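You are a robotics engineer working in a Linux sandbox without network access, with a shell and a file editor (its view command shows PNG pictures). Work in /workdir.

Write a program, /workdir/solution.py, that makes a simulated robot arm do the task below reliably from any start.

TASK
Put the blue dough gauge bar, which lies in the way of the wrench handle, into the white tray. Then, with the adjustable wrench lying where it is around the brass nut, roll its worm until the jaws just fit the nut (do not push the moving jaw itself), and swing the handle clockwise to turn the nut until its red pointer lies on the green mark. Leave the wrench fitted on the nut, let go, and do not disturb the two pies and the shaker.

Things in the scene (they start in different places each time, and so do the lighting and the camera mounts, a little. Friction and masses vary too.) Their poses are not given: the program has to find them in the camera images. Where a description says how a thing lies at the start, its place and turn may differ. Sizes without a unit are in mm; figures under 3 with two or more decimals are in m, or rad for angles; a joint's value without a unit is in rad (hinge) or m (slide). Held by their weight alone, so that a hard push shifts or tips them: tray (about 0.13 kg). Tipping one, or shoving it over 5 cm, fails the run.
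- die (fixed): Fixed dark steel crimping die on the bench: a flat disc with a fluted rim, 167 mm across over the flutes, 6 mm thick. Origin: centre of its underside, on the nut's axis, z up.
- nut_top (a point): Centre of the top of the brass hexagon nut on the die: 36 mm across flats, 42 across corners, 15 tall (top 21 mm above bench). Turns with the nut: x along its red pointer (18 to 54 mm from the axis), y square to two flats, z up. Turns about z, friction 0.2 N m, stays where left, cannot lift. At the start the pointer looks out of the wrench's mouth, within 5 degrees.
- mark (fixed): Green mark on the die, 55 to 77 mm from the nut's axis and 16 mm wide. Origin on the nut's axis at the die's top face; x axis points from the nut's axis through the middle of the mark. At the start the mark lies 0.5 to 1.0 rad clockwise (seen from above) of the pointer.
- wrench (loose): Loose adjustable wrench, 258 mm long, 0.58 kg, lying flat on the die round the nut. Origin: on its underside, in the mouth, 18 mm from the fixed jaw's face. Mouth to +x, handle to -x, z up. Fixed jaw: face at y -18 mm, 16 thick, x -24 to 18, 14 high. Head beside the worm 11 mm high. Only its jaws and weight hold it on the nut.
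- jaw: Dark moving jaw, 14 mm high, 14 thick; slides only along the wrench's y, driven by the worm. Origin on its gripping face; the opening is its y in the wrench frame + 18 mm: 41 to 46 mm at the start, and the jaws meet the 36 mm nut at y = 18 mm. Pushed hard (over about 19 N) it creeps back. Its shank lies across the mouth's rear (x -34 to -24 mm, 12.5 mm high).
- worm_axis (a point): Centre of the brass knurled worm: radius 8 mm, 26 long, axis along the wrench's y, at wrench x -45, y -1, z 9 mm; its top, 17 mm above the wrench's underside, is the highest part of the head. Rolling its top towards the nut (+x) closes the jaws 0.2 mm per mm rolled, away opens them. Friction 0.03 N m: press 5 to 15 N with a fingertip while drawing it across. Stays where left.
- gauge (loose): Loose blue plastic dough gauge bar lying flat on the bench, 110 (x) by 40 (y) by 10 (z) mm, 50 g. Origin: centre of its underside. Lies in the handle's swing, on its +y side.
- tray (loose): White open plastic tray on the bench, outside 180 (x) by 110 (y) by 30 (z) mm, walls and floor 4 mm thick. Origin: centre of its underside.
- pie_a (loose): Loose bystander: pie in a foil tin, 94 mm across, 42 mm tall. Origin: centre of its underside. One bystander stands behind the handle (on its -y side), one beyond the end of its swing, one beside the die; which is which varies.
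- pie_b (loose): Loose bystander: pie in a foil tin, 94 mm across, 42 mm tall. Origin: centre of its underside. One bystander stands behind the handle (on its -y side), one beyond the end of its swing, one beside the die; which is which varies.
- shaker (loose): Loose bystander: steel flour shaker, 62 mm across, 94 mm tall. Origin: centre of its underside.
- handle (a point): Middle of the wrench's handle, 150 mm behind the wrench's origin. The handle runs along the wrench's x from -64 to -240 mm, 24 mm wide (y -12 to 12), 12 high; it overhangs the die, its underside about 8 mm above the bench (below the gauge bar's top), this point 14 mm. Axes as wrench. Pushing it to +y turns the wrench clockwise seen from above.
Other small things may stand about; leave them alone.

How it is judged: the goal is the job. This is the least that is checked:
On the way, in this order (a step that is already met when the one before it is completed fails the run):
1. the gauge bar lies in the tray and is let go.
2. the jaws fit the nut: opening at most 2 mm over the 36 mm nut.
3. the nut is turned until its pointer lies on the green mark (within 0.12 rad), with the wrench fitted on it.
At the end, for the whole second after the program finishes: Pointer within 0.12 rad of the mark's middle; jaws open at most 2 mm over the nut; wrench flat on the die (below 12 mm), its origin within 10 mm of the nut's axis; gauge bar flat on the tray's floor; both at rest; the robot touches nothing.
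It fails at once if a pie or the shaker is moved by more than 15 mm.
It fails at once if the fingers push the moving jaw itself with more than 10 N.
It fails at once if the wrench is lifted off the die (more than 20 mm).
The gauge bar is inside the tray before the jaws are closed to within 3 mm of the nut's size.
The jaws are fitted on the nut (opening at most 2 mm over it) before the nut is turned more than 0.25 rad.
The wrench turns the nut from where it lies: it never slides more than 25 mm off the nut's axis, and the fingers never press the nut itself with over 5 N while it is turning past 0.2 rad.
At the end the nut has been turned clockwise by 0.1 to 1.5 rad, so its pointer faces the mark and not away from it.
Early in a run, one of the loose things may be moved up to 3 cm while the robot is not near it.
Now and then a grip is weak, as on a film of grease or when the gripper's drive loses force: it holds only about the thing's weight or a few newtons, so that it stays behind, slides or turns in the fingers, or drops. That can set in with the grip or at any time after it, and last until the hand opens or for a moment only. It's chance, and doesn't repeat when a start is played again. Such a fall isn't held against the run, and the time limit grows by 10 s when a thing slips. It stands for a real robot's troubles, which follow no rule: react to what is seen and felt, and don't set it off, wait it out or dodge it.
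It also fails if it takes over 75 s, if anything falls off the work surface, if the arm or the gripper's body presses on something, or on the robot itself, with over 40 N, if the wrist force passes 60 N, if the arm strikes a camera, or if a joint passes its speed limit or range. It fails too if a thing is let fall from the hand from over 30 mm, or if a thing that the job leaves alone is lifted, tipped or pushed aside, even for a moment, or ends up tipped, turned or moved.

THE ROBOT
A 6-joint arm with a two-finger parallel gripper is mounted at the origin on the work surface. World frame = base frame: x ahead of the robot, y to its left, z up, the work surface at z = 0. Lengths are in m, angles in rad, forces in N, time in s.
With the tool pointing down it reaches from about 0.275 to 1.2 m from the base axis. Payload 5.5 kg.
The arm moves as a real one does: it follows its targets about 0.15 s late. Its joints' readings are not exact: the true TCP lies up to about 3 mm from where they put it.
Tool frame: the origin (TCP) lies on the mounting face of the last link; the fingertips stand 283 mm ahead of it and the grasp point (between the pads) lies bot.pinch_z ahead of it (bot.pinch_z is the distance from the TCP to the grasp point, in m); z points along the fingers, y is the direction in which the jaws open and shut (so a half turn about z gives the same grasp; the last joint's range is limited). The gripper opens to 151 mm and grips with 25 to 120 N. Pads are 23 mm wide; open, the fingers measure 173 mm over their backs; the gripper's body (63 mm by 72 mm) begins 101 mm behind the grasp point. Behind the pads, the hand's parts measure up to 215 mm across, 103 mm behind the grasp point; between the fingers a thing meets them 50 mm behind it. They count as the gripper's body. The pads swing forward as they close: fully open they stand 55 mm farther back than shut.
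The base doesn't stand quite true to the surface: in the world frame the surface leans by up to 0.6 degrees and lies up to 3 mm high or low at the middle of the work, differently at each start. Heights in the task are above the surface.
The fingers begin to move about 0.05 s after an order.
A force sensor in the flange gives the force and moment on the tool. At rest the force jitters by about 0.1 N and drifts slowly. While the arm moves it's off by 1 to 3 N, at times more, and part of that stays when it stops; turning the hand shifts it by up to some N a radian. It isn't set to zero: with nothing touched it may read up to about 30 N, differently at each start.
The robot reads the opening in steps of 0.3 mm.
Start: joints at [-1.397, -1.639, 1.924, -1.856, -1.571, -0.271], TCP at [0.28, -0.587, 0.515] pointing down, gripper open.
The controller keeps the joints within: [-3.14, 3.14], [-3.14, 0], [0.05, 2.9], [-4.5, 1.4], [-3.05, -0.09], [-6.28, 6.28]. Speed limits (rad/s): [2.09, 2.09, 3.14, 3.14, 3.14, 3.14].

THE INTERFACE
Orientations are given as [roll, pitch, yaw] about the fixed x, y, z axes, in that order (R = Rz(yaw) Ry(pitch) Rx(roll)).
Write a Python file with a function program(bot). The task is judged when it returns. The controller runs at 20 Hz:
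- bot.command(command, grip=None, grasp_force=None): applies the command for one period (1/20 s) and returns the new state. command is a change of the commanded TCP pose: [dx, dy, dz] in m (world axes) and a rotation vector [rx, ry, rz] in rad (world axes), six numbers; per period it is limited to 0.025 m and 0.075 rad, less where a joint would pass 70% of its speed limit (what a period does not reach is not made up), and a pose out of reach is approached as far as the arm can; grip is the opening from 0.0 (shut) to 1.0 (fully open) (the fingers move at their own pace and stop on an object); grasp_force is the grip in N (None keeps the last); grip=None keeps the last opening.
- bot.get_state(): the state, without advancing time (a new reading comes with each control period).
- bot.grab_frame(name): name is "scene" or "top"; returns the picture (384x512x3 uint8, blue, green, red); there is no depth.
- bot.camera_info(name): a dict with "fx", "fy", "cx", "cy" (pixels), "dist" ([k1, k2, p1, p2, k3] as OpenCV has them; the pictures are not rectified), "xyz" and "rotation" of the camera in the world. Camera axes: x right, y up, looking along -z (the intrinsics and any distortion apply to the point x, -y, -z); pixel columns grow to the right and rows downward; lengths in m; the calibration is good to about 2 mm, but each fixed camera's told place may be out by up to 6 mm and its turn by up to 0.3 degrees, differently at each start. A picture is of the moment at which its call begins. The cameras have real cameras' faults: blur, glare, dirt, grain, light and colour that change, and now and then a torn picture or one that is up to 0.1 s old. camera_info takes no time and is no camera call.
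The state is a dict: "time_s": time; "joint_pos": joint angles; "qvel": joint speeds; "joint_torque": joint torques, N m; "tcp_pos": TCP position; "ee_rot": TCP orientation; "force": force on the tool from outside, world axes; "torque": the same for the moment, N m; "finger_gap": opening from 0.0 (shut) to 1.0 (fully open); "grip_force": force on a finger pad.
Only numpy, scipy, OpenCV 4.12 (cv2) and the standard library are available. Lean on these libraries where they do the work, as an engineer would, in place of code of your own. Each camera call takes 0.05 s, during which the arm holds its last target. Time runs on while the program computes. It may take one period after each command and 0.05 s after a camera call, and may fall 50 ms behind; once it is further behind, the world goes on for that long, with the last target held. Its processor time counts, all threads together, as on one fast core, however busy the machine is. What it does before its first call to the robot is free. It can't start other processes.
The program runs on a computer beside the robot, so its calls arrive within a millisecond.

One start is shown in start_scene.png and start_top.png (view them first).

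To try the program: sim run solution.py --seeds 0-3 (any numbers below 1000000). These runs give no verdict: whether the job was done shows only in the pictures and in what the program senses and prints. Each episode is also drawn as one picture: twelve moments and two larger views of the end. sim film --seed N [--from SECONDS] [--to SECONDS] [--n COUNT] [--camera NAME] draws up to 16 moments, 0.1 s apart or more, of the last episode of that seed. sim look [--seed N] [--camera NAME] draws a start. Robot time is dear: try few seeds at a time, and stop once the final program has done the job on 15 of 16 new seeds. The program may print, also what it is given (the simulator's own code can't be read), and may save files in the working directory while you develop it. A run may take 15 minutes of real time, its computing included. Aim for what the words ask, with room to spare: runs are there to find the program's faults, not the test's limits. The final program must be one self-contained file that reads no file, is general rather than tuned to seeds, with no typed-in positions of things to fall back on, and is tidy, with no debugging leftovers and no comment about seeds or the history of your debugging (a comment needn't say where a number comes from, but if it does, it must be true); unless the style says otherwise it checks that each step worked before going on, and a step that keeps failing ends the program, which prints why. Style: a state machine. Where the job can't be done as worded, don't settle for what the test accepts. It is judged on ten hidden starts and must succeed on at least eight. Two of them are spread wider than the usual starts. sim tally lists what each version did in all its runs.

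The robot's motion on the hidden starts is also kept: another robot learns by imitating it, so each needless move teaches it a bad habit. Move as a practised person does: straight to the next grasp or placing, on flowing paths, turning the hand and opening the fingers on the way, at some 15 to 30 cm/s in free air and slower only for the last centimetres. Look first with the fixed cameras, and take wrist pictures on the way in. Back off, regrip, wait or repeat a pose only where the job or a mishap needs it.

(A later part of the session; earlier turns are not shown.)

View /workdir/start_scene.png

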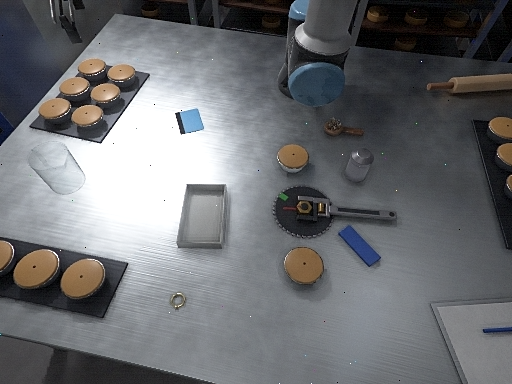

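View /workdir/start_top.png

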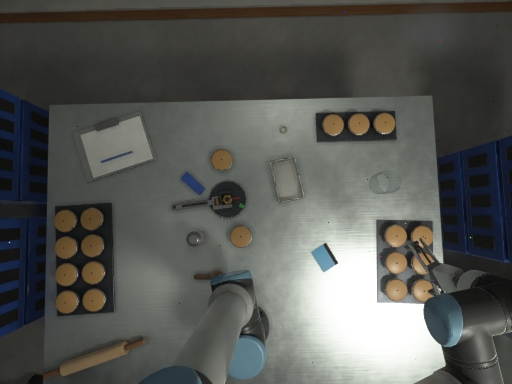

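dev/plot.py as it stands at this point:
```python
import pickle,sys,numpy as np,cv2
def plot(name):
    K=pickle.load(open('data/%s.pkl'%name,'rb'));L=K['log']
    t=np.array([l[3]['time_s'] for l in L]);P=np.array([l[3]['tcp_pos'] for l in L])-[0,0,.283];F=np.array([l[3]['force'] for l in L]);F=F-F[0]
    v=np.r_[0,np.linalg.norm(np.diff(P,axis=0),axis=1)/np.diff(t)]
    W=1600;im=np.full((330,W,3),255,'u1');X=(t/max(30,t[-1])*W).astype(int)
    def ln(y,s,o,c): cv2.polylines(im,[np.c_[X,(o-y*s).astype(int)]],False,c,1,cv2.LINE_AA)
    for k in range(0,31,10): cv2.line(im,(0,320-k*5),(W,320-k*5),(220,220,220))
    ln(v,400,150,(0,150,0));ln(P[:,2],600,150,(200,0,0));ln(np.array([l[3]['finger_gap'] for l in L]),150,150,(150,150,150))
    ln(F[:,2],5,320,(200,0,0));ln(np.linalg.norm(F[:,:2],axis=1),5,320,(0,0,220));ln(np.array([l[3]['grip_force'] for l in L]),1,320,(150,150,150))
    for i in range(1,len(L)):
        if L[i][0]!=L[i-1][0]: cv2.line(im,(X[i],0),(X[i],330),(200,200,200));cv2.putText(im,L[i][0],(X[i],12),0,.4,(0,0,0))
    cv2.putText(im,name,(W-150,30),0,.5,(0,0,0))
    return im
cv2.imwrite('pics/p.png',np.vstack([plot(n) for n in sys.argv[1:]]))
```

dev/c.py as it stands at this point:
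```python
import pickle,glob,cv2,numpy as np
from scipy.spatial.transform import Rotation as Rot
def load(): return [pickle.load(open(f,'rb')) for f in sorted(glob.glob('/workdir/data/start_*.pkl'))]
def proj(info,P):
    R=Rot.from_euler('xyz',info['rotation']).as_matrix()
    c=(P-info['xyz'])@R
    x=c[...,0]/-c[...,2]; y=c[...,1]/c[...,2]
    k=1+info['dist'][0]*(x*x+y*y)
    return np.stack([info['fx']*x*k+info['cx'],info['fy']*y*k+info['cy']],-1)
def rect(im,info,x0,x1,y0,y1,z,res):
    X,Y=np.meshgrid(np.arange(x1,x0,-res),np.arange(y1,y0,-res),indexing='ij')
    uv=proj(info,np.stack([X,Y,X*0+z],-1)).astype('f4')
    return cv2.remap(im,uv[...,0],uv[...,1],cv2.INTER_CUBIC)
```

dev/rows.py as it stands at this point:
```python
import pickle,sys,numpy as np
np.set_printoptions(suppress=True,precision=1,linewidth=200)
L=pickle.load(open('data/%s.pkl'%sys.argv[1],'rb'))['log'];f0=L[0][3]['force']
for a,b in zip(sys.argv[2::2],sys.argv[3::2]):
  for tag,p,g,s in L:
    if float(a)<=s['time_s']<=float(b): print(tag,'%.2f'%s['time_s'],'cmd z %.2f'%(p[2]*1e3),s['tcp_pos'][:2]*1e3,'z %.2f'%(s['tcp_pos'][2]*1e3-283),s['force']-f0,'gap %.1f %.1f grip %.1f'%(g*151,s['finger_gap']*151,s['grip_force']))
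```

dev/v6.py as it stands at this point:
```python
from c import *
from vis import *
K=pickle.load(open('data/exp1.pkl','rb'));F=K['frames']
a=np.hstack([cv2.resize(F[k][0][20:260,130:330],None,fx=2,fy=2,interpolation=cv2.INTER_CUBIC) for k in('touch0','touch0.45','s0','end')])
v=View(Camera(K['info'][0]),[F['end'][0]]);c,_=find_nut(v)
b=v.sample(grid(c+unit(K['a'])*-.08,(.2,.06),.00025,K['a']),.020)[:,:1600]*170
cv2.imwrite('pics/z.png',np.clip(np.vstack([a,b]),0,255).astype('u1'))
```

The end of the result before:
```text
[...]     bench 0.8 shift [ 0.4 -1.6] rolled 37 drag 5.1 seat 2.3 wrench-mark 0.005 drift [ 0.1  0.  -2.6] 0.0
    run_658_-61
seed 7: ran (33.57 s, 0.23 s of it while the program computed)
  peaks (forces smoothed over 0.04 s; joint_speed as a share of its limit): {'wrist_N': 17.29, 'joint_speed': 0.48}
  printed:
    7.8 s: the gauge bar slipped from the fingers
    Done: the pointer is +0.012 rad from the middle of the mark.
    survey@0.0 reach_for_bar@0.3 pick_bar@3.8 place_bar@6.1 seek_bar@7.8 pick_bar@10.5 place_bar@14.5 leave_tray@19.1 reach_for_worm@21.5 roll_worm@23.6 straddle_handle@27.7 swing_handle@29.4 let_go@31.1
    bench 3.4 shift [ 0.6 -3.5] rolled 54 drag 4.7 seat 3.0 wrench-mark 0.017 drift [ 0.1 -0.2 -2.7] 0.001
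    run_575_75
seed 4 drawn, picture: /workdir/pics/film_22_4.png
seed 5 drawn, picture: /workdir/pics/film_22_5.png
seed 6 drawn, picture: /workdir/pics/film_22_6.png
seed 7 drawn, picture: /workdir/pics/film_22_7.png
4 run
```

```bash
cd /workdir; python3 dev/plot.py run_575_-65 run_493_101 run_658_-61 run_575_75; python3 dev/rows.py run_658_-61 8.4 10.5; sim film --seed 6 --from 7.4 --to 18 --n 12
```

View /workdir/pics/p.png

View /workdir/pics/film_22_5.png

```text
seek_bar 8.43 cmd z 125.81 [ 590.9 -136.6] z 125.81 [ 2.  -4.7  0.2] gap 50.0 49.8 grip 0.0
pick_bar 8.60 cmd z 125.81 [ 590.7 -137. ] z 125.79 [ 1.9 -4.6  0.1] gap 68.0 49.8 grip 0.0
pick_bar 8.65 cmd z 125.81 [ 590.7 -137. ] z 125.81 [ 1.9 -4.5  0.4] gap 68.0 56.5 grip 0.0
pick_bar 8.70 cmd z 125.81 [ 590.9 -136.8] z 125.79 [ 1.8 -5.   0.7] gap 68.0 64.5 grip 0.0
pick_bar 8.75 cmd z 125.81 [ 591.5 -136.3] z 125.80 [ 1.2 -5.5  0.6] gap 68.0 68.0 grip 0.0
pick_bar 8.80 cmd z 125.81 [ 592.7 -135. ] z 125.82 [ 1.  -5.8 -0.3] gap 68.0 68.0 grip 0.0
pick_bar 8.85 cmd z 125.81 [ 594.9 -132.9] z 125.82 [ 0.4 -6.4  0.6] gap 68.0 68.0 grip 0.0
pick_bar 8.90 cmd z 125.81 [ 598.3 -129.6] z 125.82 [ 0.3 -6.6  0. ] gap 68.0 68.0 grip 0.0
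pick_bar 8.95 cmd z 125.81 [ 602.9 -125.2] z 125.78 [-0.2 -5.2  0.1] gap 68.0 68.0 grip 0.0
pick_bar 9.00 cmd z 125.81 [ 608.7 -119.5] z 125.85 [ 1.4 -5.2  0.9] gap 26.0 68.0 grip 0.0
pick_bar 9.05 cmd z 125.81 [ 615.3 -113. ] z 125.90 [ 1.5 -6.1  0.3] gap 26.0 61.7 grip 0.0
pick_bar 9.10 cmd z 125.81 [ 622.4 -106.1] z 125.92 [ 1.8 -4.6 -0.3] gap 26.0 53.7 grip 0.0
pick_bar 9.15 cmd z 125.81 [629.5 -99.1] z 125.94 [ 1.6 -3.9  0.6] gap 26.0 45.6 grip 0.0
pick_bar 9.20 cmd z 125.81 [636.  -92.6] z 125.93 [ 2.6 -4.6  1.1] gap 26.0 37.6 grip 0.0
pick_bar 9.25 cmd z 125.81 [641.7 -86.9] z 125.91 [ 2.4 -4.3 -0.2] gap 26.0 29.6 grip 0.0
seek_bar 9.30 cmd z 125.81 [646.2 -82.3] z 125.97 [ 3.4 -3.6  0.4] gap 68.0 26.1 grip 0.0
seek_bar 9.35 cmd z 125.81 [649.6 -78.9] z 125.90 [ 3.5 -3.2 -0.6] gap 68.0 32.4 grip 0.0
seek_bar 9.40 cmd z 125.81 [651.9 -76.5] z 125.85 [ 3.2 -3.8 -0.2] gap 68.0 40.4 grip 0.0
seek_bar 9.45 cmd z 125.81 [653.4 -75. ] z 125.81 [ 2.5 -3.5 -0.2] gap 68.0 48.4 grip 0.0
seek_bar 9.50 cmd z 125.81 [654.2 -74.1] z 125.78 [ 2.4 -4.4  0.1] gap 68.0 56.5 grip 0.0
seek_bar 9.60 cmd z 125.81 [655.  -73.3] z 125.78 [ 2.5 -4.1  0.2] gap 68.0 68.0 grip 0.0
pick_bar 9.76 cmd z 125.81 [655.4 -73. ] z 125.79 [ 2.1 -4.1  0.4] gap 68.0 68.0 grip 0.0
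pick_bar 9.81 cmd z 125.81 [655.5 -73. ] z 125.80 [ 2.1 -3.9  0.4] gap 68.0 68.0 grip 0.0
pick_bar 9.86 cmd z 125.81 [655.8 -73. ] z 125.81 [ 1.6 -3.7 -0.2] gap 68.0 68.0 grip 0.0
pick_bar 9.91 cmd z 125.81 [656.6 -73.3] z 125.79 [ 0.9 -3.5  0.1] gap 68.0 68.0 grip 0.0
pick_bar 9.96 cmd z 125.81 [658.4 -73.7] z 125.79 [ 0.  -3.4 -0.2] gap 68.0 68.0 grip 0.0
pick_bar 10.01 cmd z 125.81 [661.6 -74.6] z 125.81 [ 0.3 -3.4 -0.2] gap 68.0 68.0 grip 0.0
pick_bar 10.06 cmd z 125.81 [666.6 -76. ] z 125.79 [-0.3 -3.6  0.2] gap 68.0 68.0 grip 0.0
pick_bar 10.11 cmd z 125.81 [673.3 -77.9] z 125.93 [ 0.5 -3.2  0.5] gap 26.0 68.0 grip 0.0
pick_bar 10.16 cmd z 125.81 [681.7 -80.3] z 126.02 [ 1.8 -3.9  0.5] gap 26.0 61.7 grip 0.0
pick_bar 10.21 cmd z 125.81 [691.2 -83. ] z 126.12 [ 1.3 -5.1  0.1] gap 26.0 53.7 grip 0.0
pick_bar 10.26 cmd z 125.81 [701.  -85.8] z 126.16 [ 2.6 -4.5  0.1] gap 26.0 45.6 grip 0.0
pick_bar 10.31 cmd z 125.81 [710.3 -88.5] z 126.11 [ 2.5 -5.6  0.4] gap 26.0 37.6 grip 0.0
pick_bar 10.36 cmd z 125.81 [718.5 -90.8] z 126.07 [ 2.  -4.3 -0.2] gap 26.0 29.6 grip 0.0
seek_bar 10.41 cmd z 125.81 [725.2 -92.7] z 125.98 [ 1.8 -5.  -0.5] gap 68.0 26.1 grip 0.0
seek_bar 10.46 cmd z 125.81 [730.1 -94.1] z 126.00 [ 2.8 -4.6 -0. ] gap 68.0 32.4 grip 0.0
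picture: /workdir/pics/part_0_6.png
```

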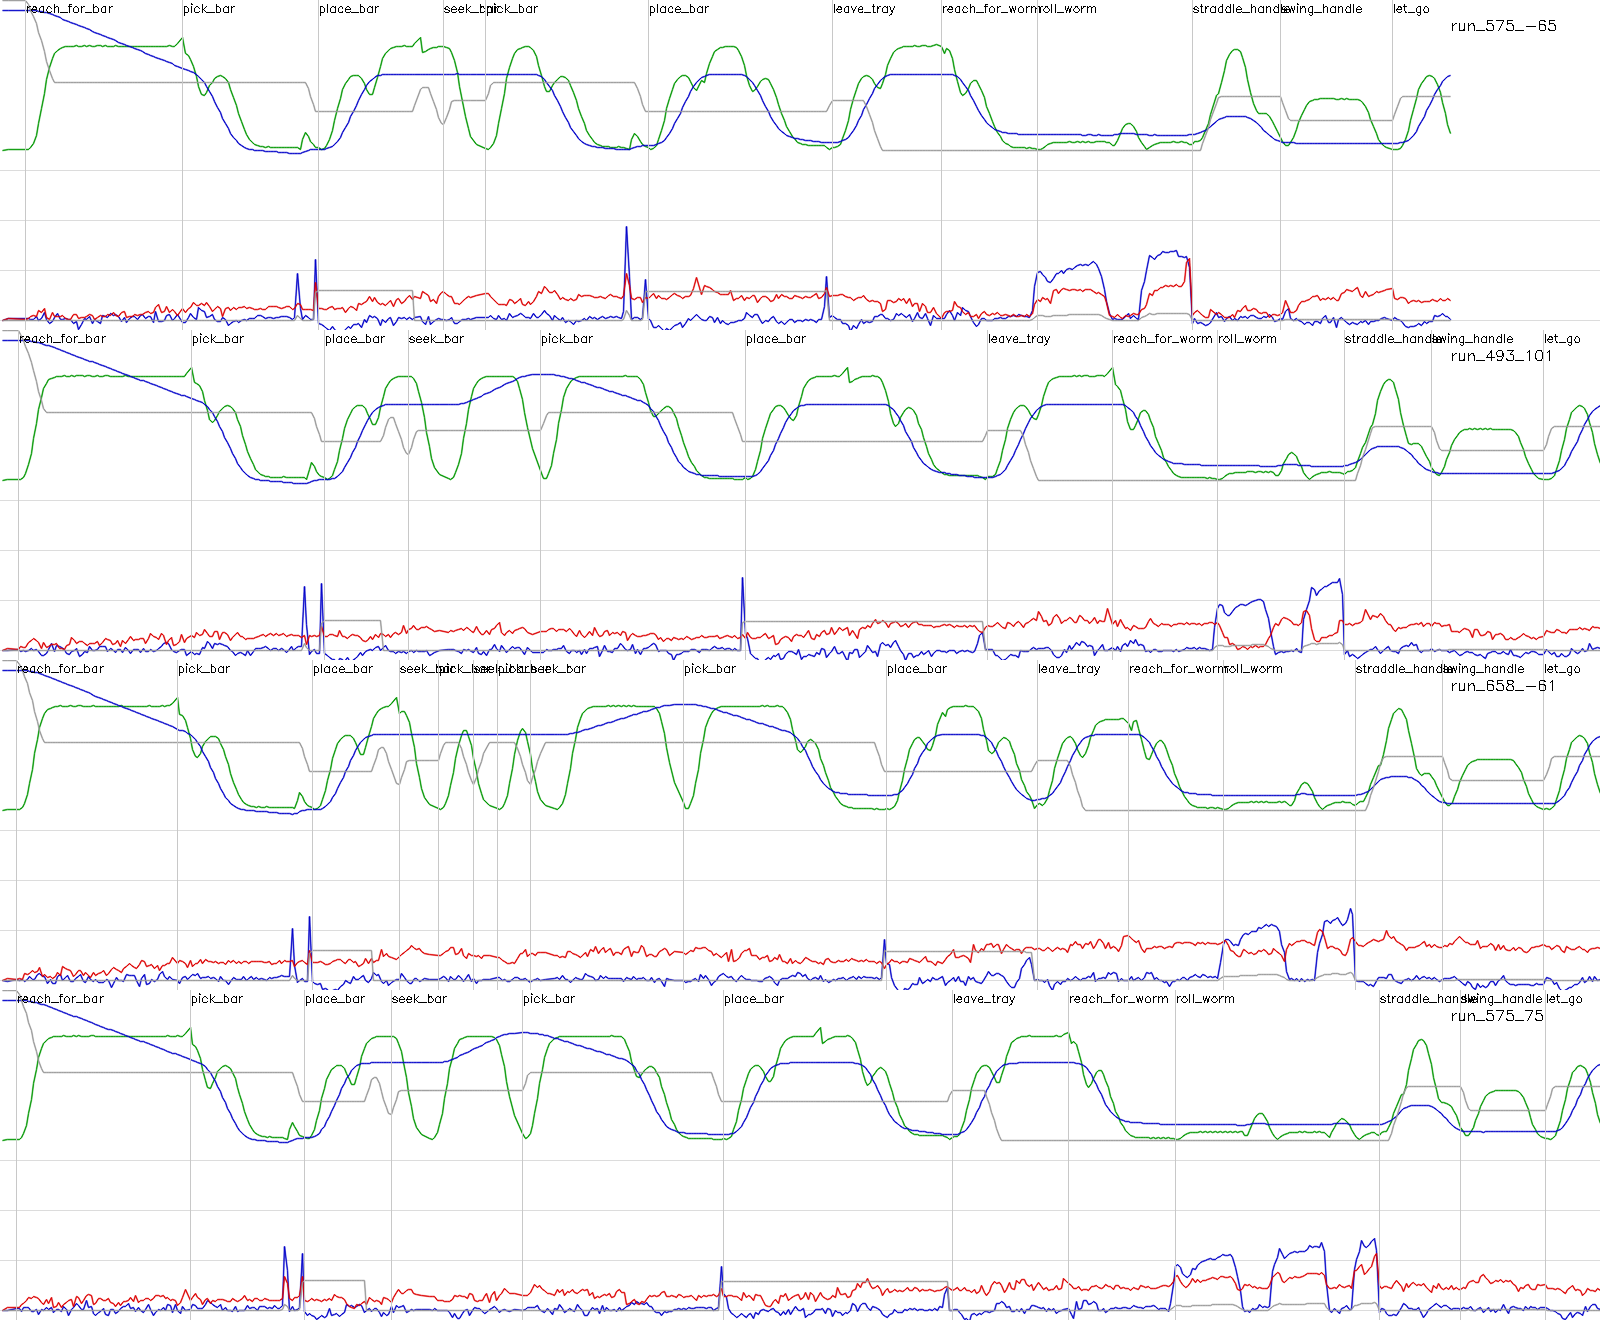

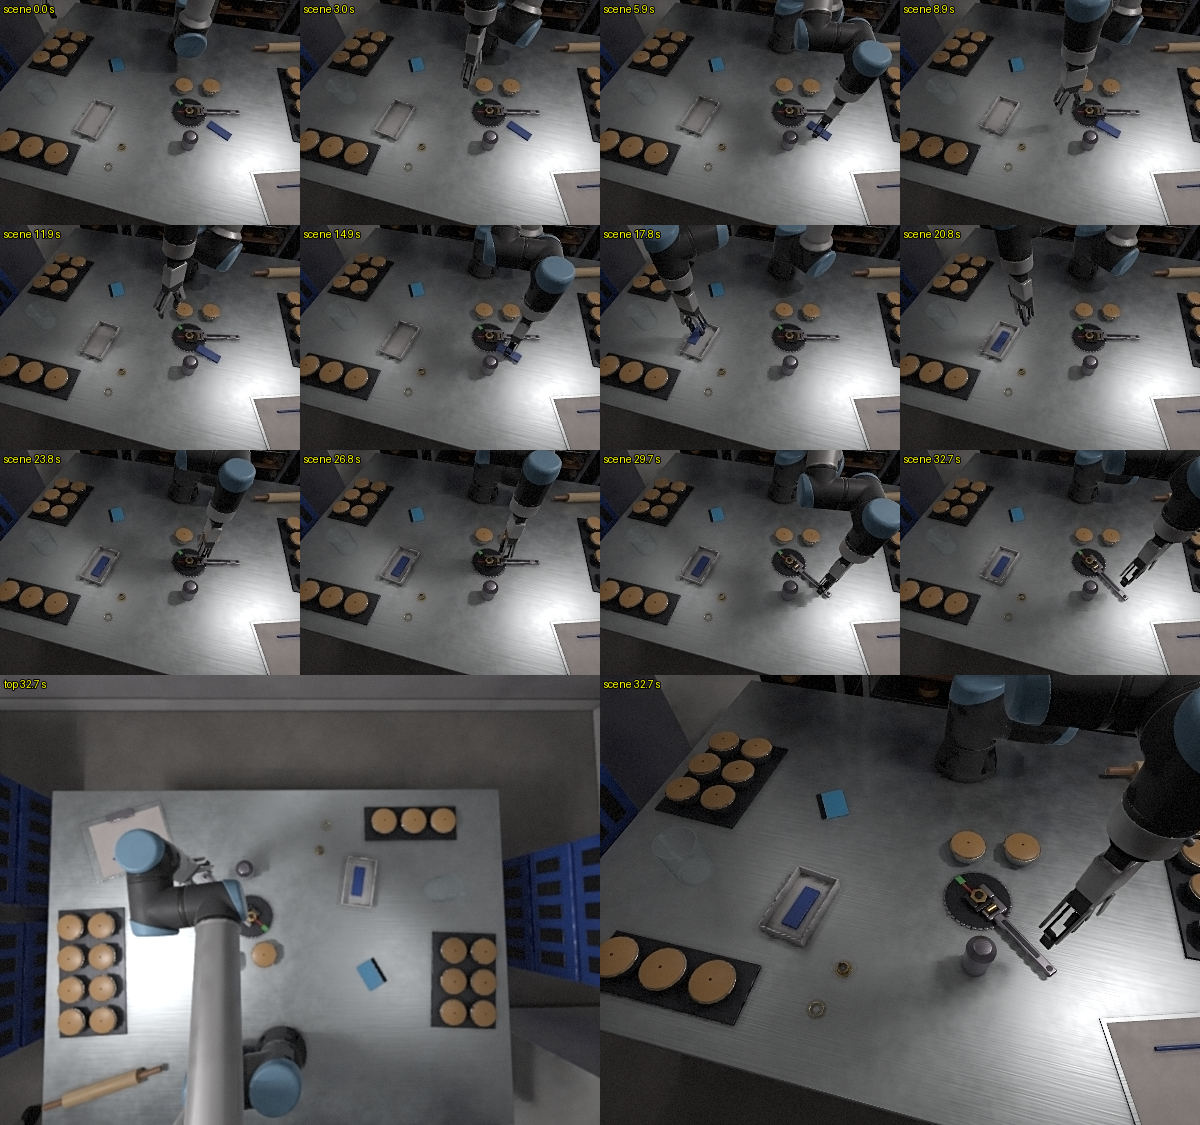

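View /workdir/pics/part_0_6.png

```bash
cd /workdir; cat > dev/fr.py <<'E'
import pickle,sys
exec(open('solution.py').read())
K=pickle.load(open('data/%s.pkl'%sys.argv[1],'rb'));ims=[]
for tag,n,t,f in K['frames']:
    if tag in sys.argv[2:]:
        cam=Camera(K['info'][n]);cam.place=K['cams'][n];v=View(cam,f)
        e=find_bar_ends(v,SEARCH_CENTRE,SEARCH_HALF,.005);print(tag,n,t,e)
        im=(v.sample(grid((.58,-.05),(.28,.36),.0014),.005)*130).clip(0,255).astype('u1')
        if e is not None:
            for p in e: cv2.circle(im,tuple(((p-[.3,-.41])/.0014).astype(int)),3,(0,255,255),-1)
        ims.append(im)
while len(ims)%4: ims.append(ims[0]*0)
cv2.imwrite('pics/z.png',np.vstack([np.hstack(ims[k:k+4]) for k in range(0,len(ims),4)]))
E
python3 dev/fr.py run_658_-61 seek_bar
```

View /workdir/pics/z.png

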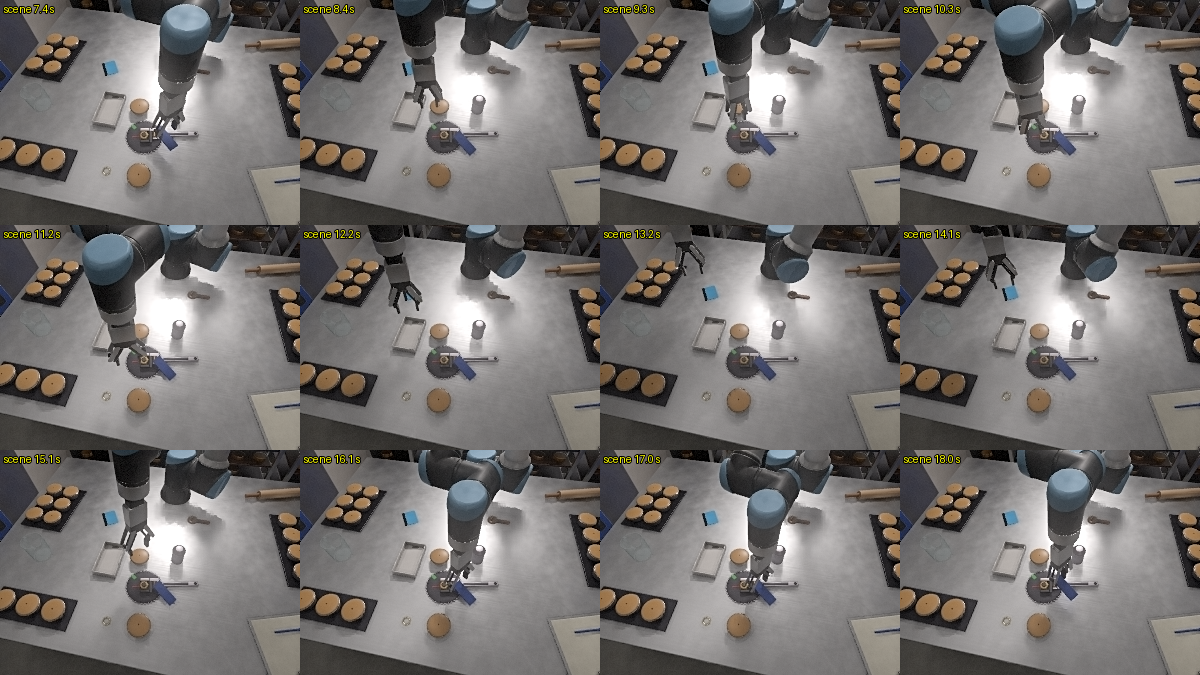

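```text
seek_bar scene 8.3833 [[ 0.32411703 -0.32625951]
 [ 0.2302033  -0.36997457]]
seek_bar top 8.4833 [[ 0.64777865 -0.0123912 ]
 [ 0.70635834  0.07443425]]
seek_bar scene 9.55 [[ 0.63154647 -0.01108477]
 [ 0.70642799  0.07423805]]
seek_bar top 9.65 [[ 0.22660422 -0.59827939]
 [ 0.12808669 -0.57198243]]
seek_bar scene 10.6583 [[ 0.6318456  -0.01156079]
 [ 0.70639412  0.07460909]]
seek_bar top 10.7583 None
seek_bar scene 13.1917 [[ 0.63191046 -0.01142193]
 [ 0.70673367  0.07456072]]
seek_bar top 13.2917 [[ 0.64970774 -0.01312919]
 [ 0.70573449  0.07598577]]
```

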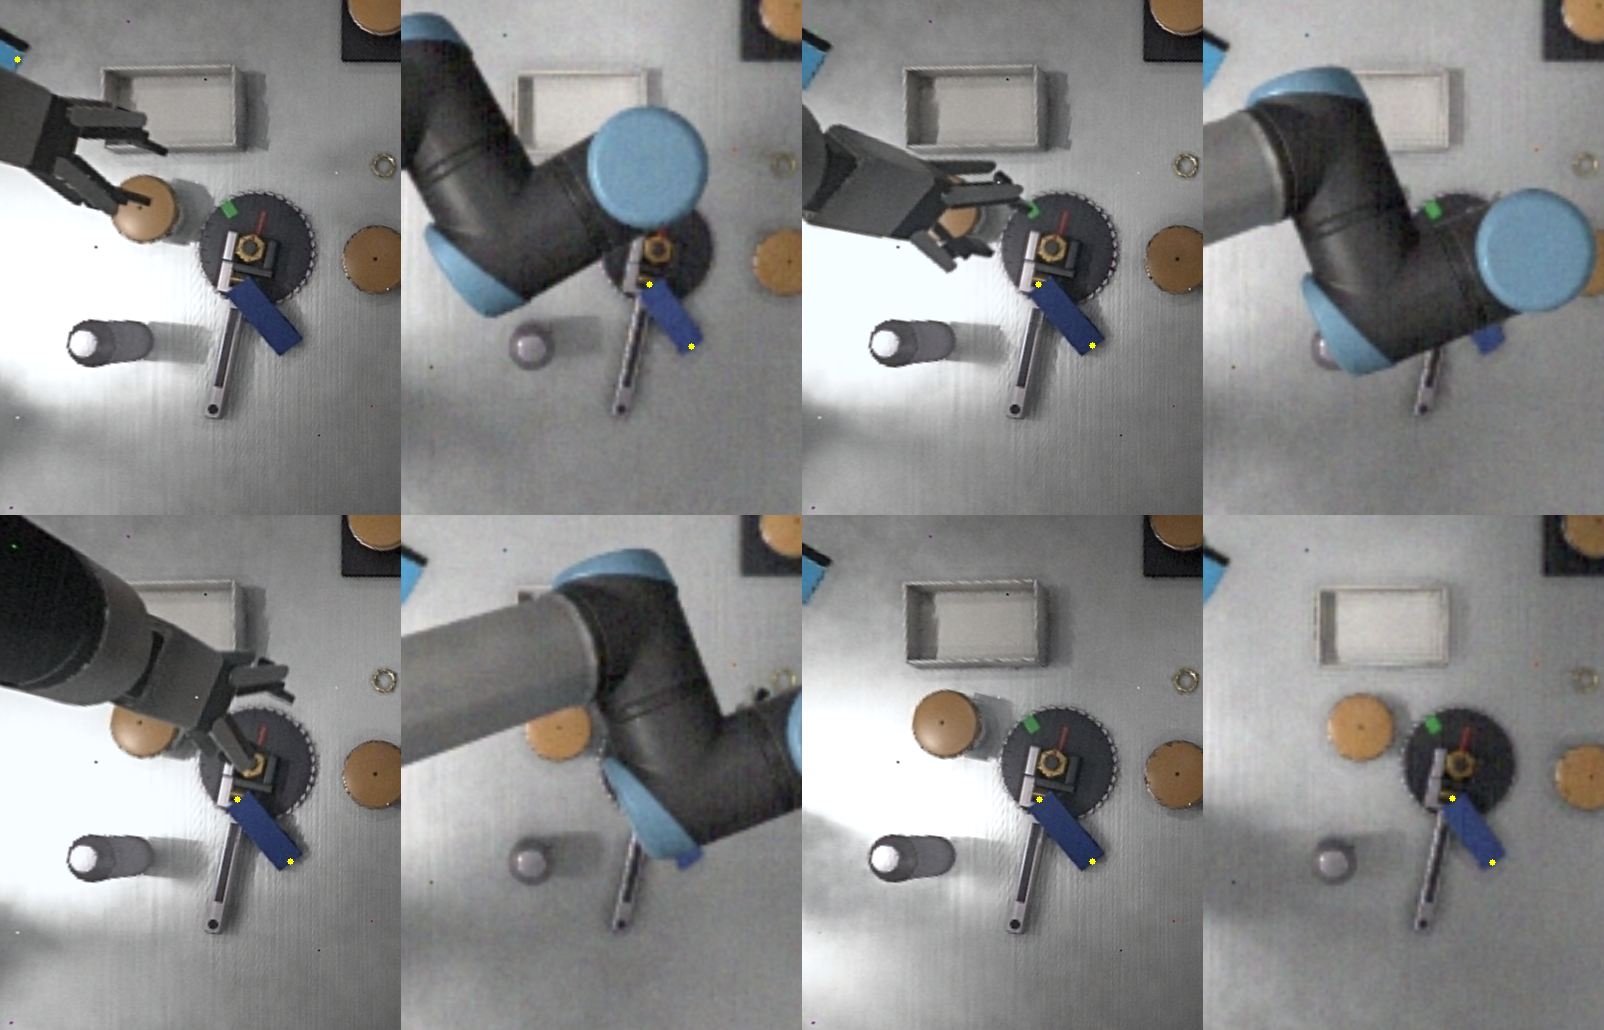

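```bash
cd /workdir; cat > dev/hue.py <<'E'
from c import load
exec(open('solution.py').read())
np.set_printoptions(suppress=True,precision=2,linewidth=200)
for d in load():
    V=[View(Camera(d[n+'_info']),d[n][0]) for n in('scene','top')];o=[]
    for v in V:
        b=find_flat_bar([v],(.58,.1),(.2,.2))
        for xy in (b.xy,(.275,-.34)):
            B,G,R=v.sample(grid(xy,(.008,.008),.004),.005).mean((0,1));o+=[(G-R)/(B-R),(B-G)/((B+G+R)/3+.2)]
    print(np.array(o))
E
python3 dev/hue.py
```

```text
[0.11 0.23 0.6  0.32 0.25 0.55 0.6  0.27]
[0.23 0.46 0.62 0.29 0.24 0.14 0.62 0.24]
[0.21 0.48 0.64 0.28 0.15 0.29 0.62 0.27]
[0.19 0.5  0.64 0.28 0.18 0.27 0.6  0.21]
[0.25 0.36 0.62 0.2  0.3  0.46 0.6  0.15]
[0.24 0.57 0.64 0.26 0.2  0.43 0.64 0.23]
[0.24 0.54 0.63 0.27 0.23 0.47 0.64 0.24]
[0.23 0.41 0.63 0.26 0.23 0.51 0.63 0.25]
[0.22 0.56 0.54 0.2  0.22 0.64 0.51 0.18]
[ 0.27  0.62  0.85 -0.    0.29  0.42  0.31  0.01]
[0.21 0.3  0.66 0.28 0.28 0.49 0.64 0.22]
[0.24 0.61 0.57 0.22 0.24 0.46 0.65 0.12]
```

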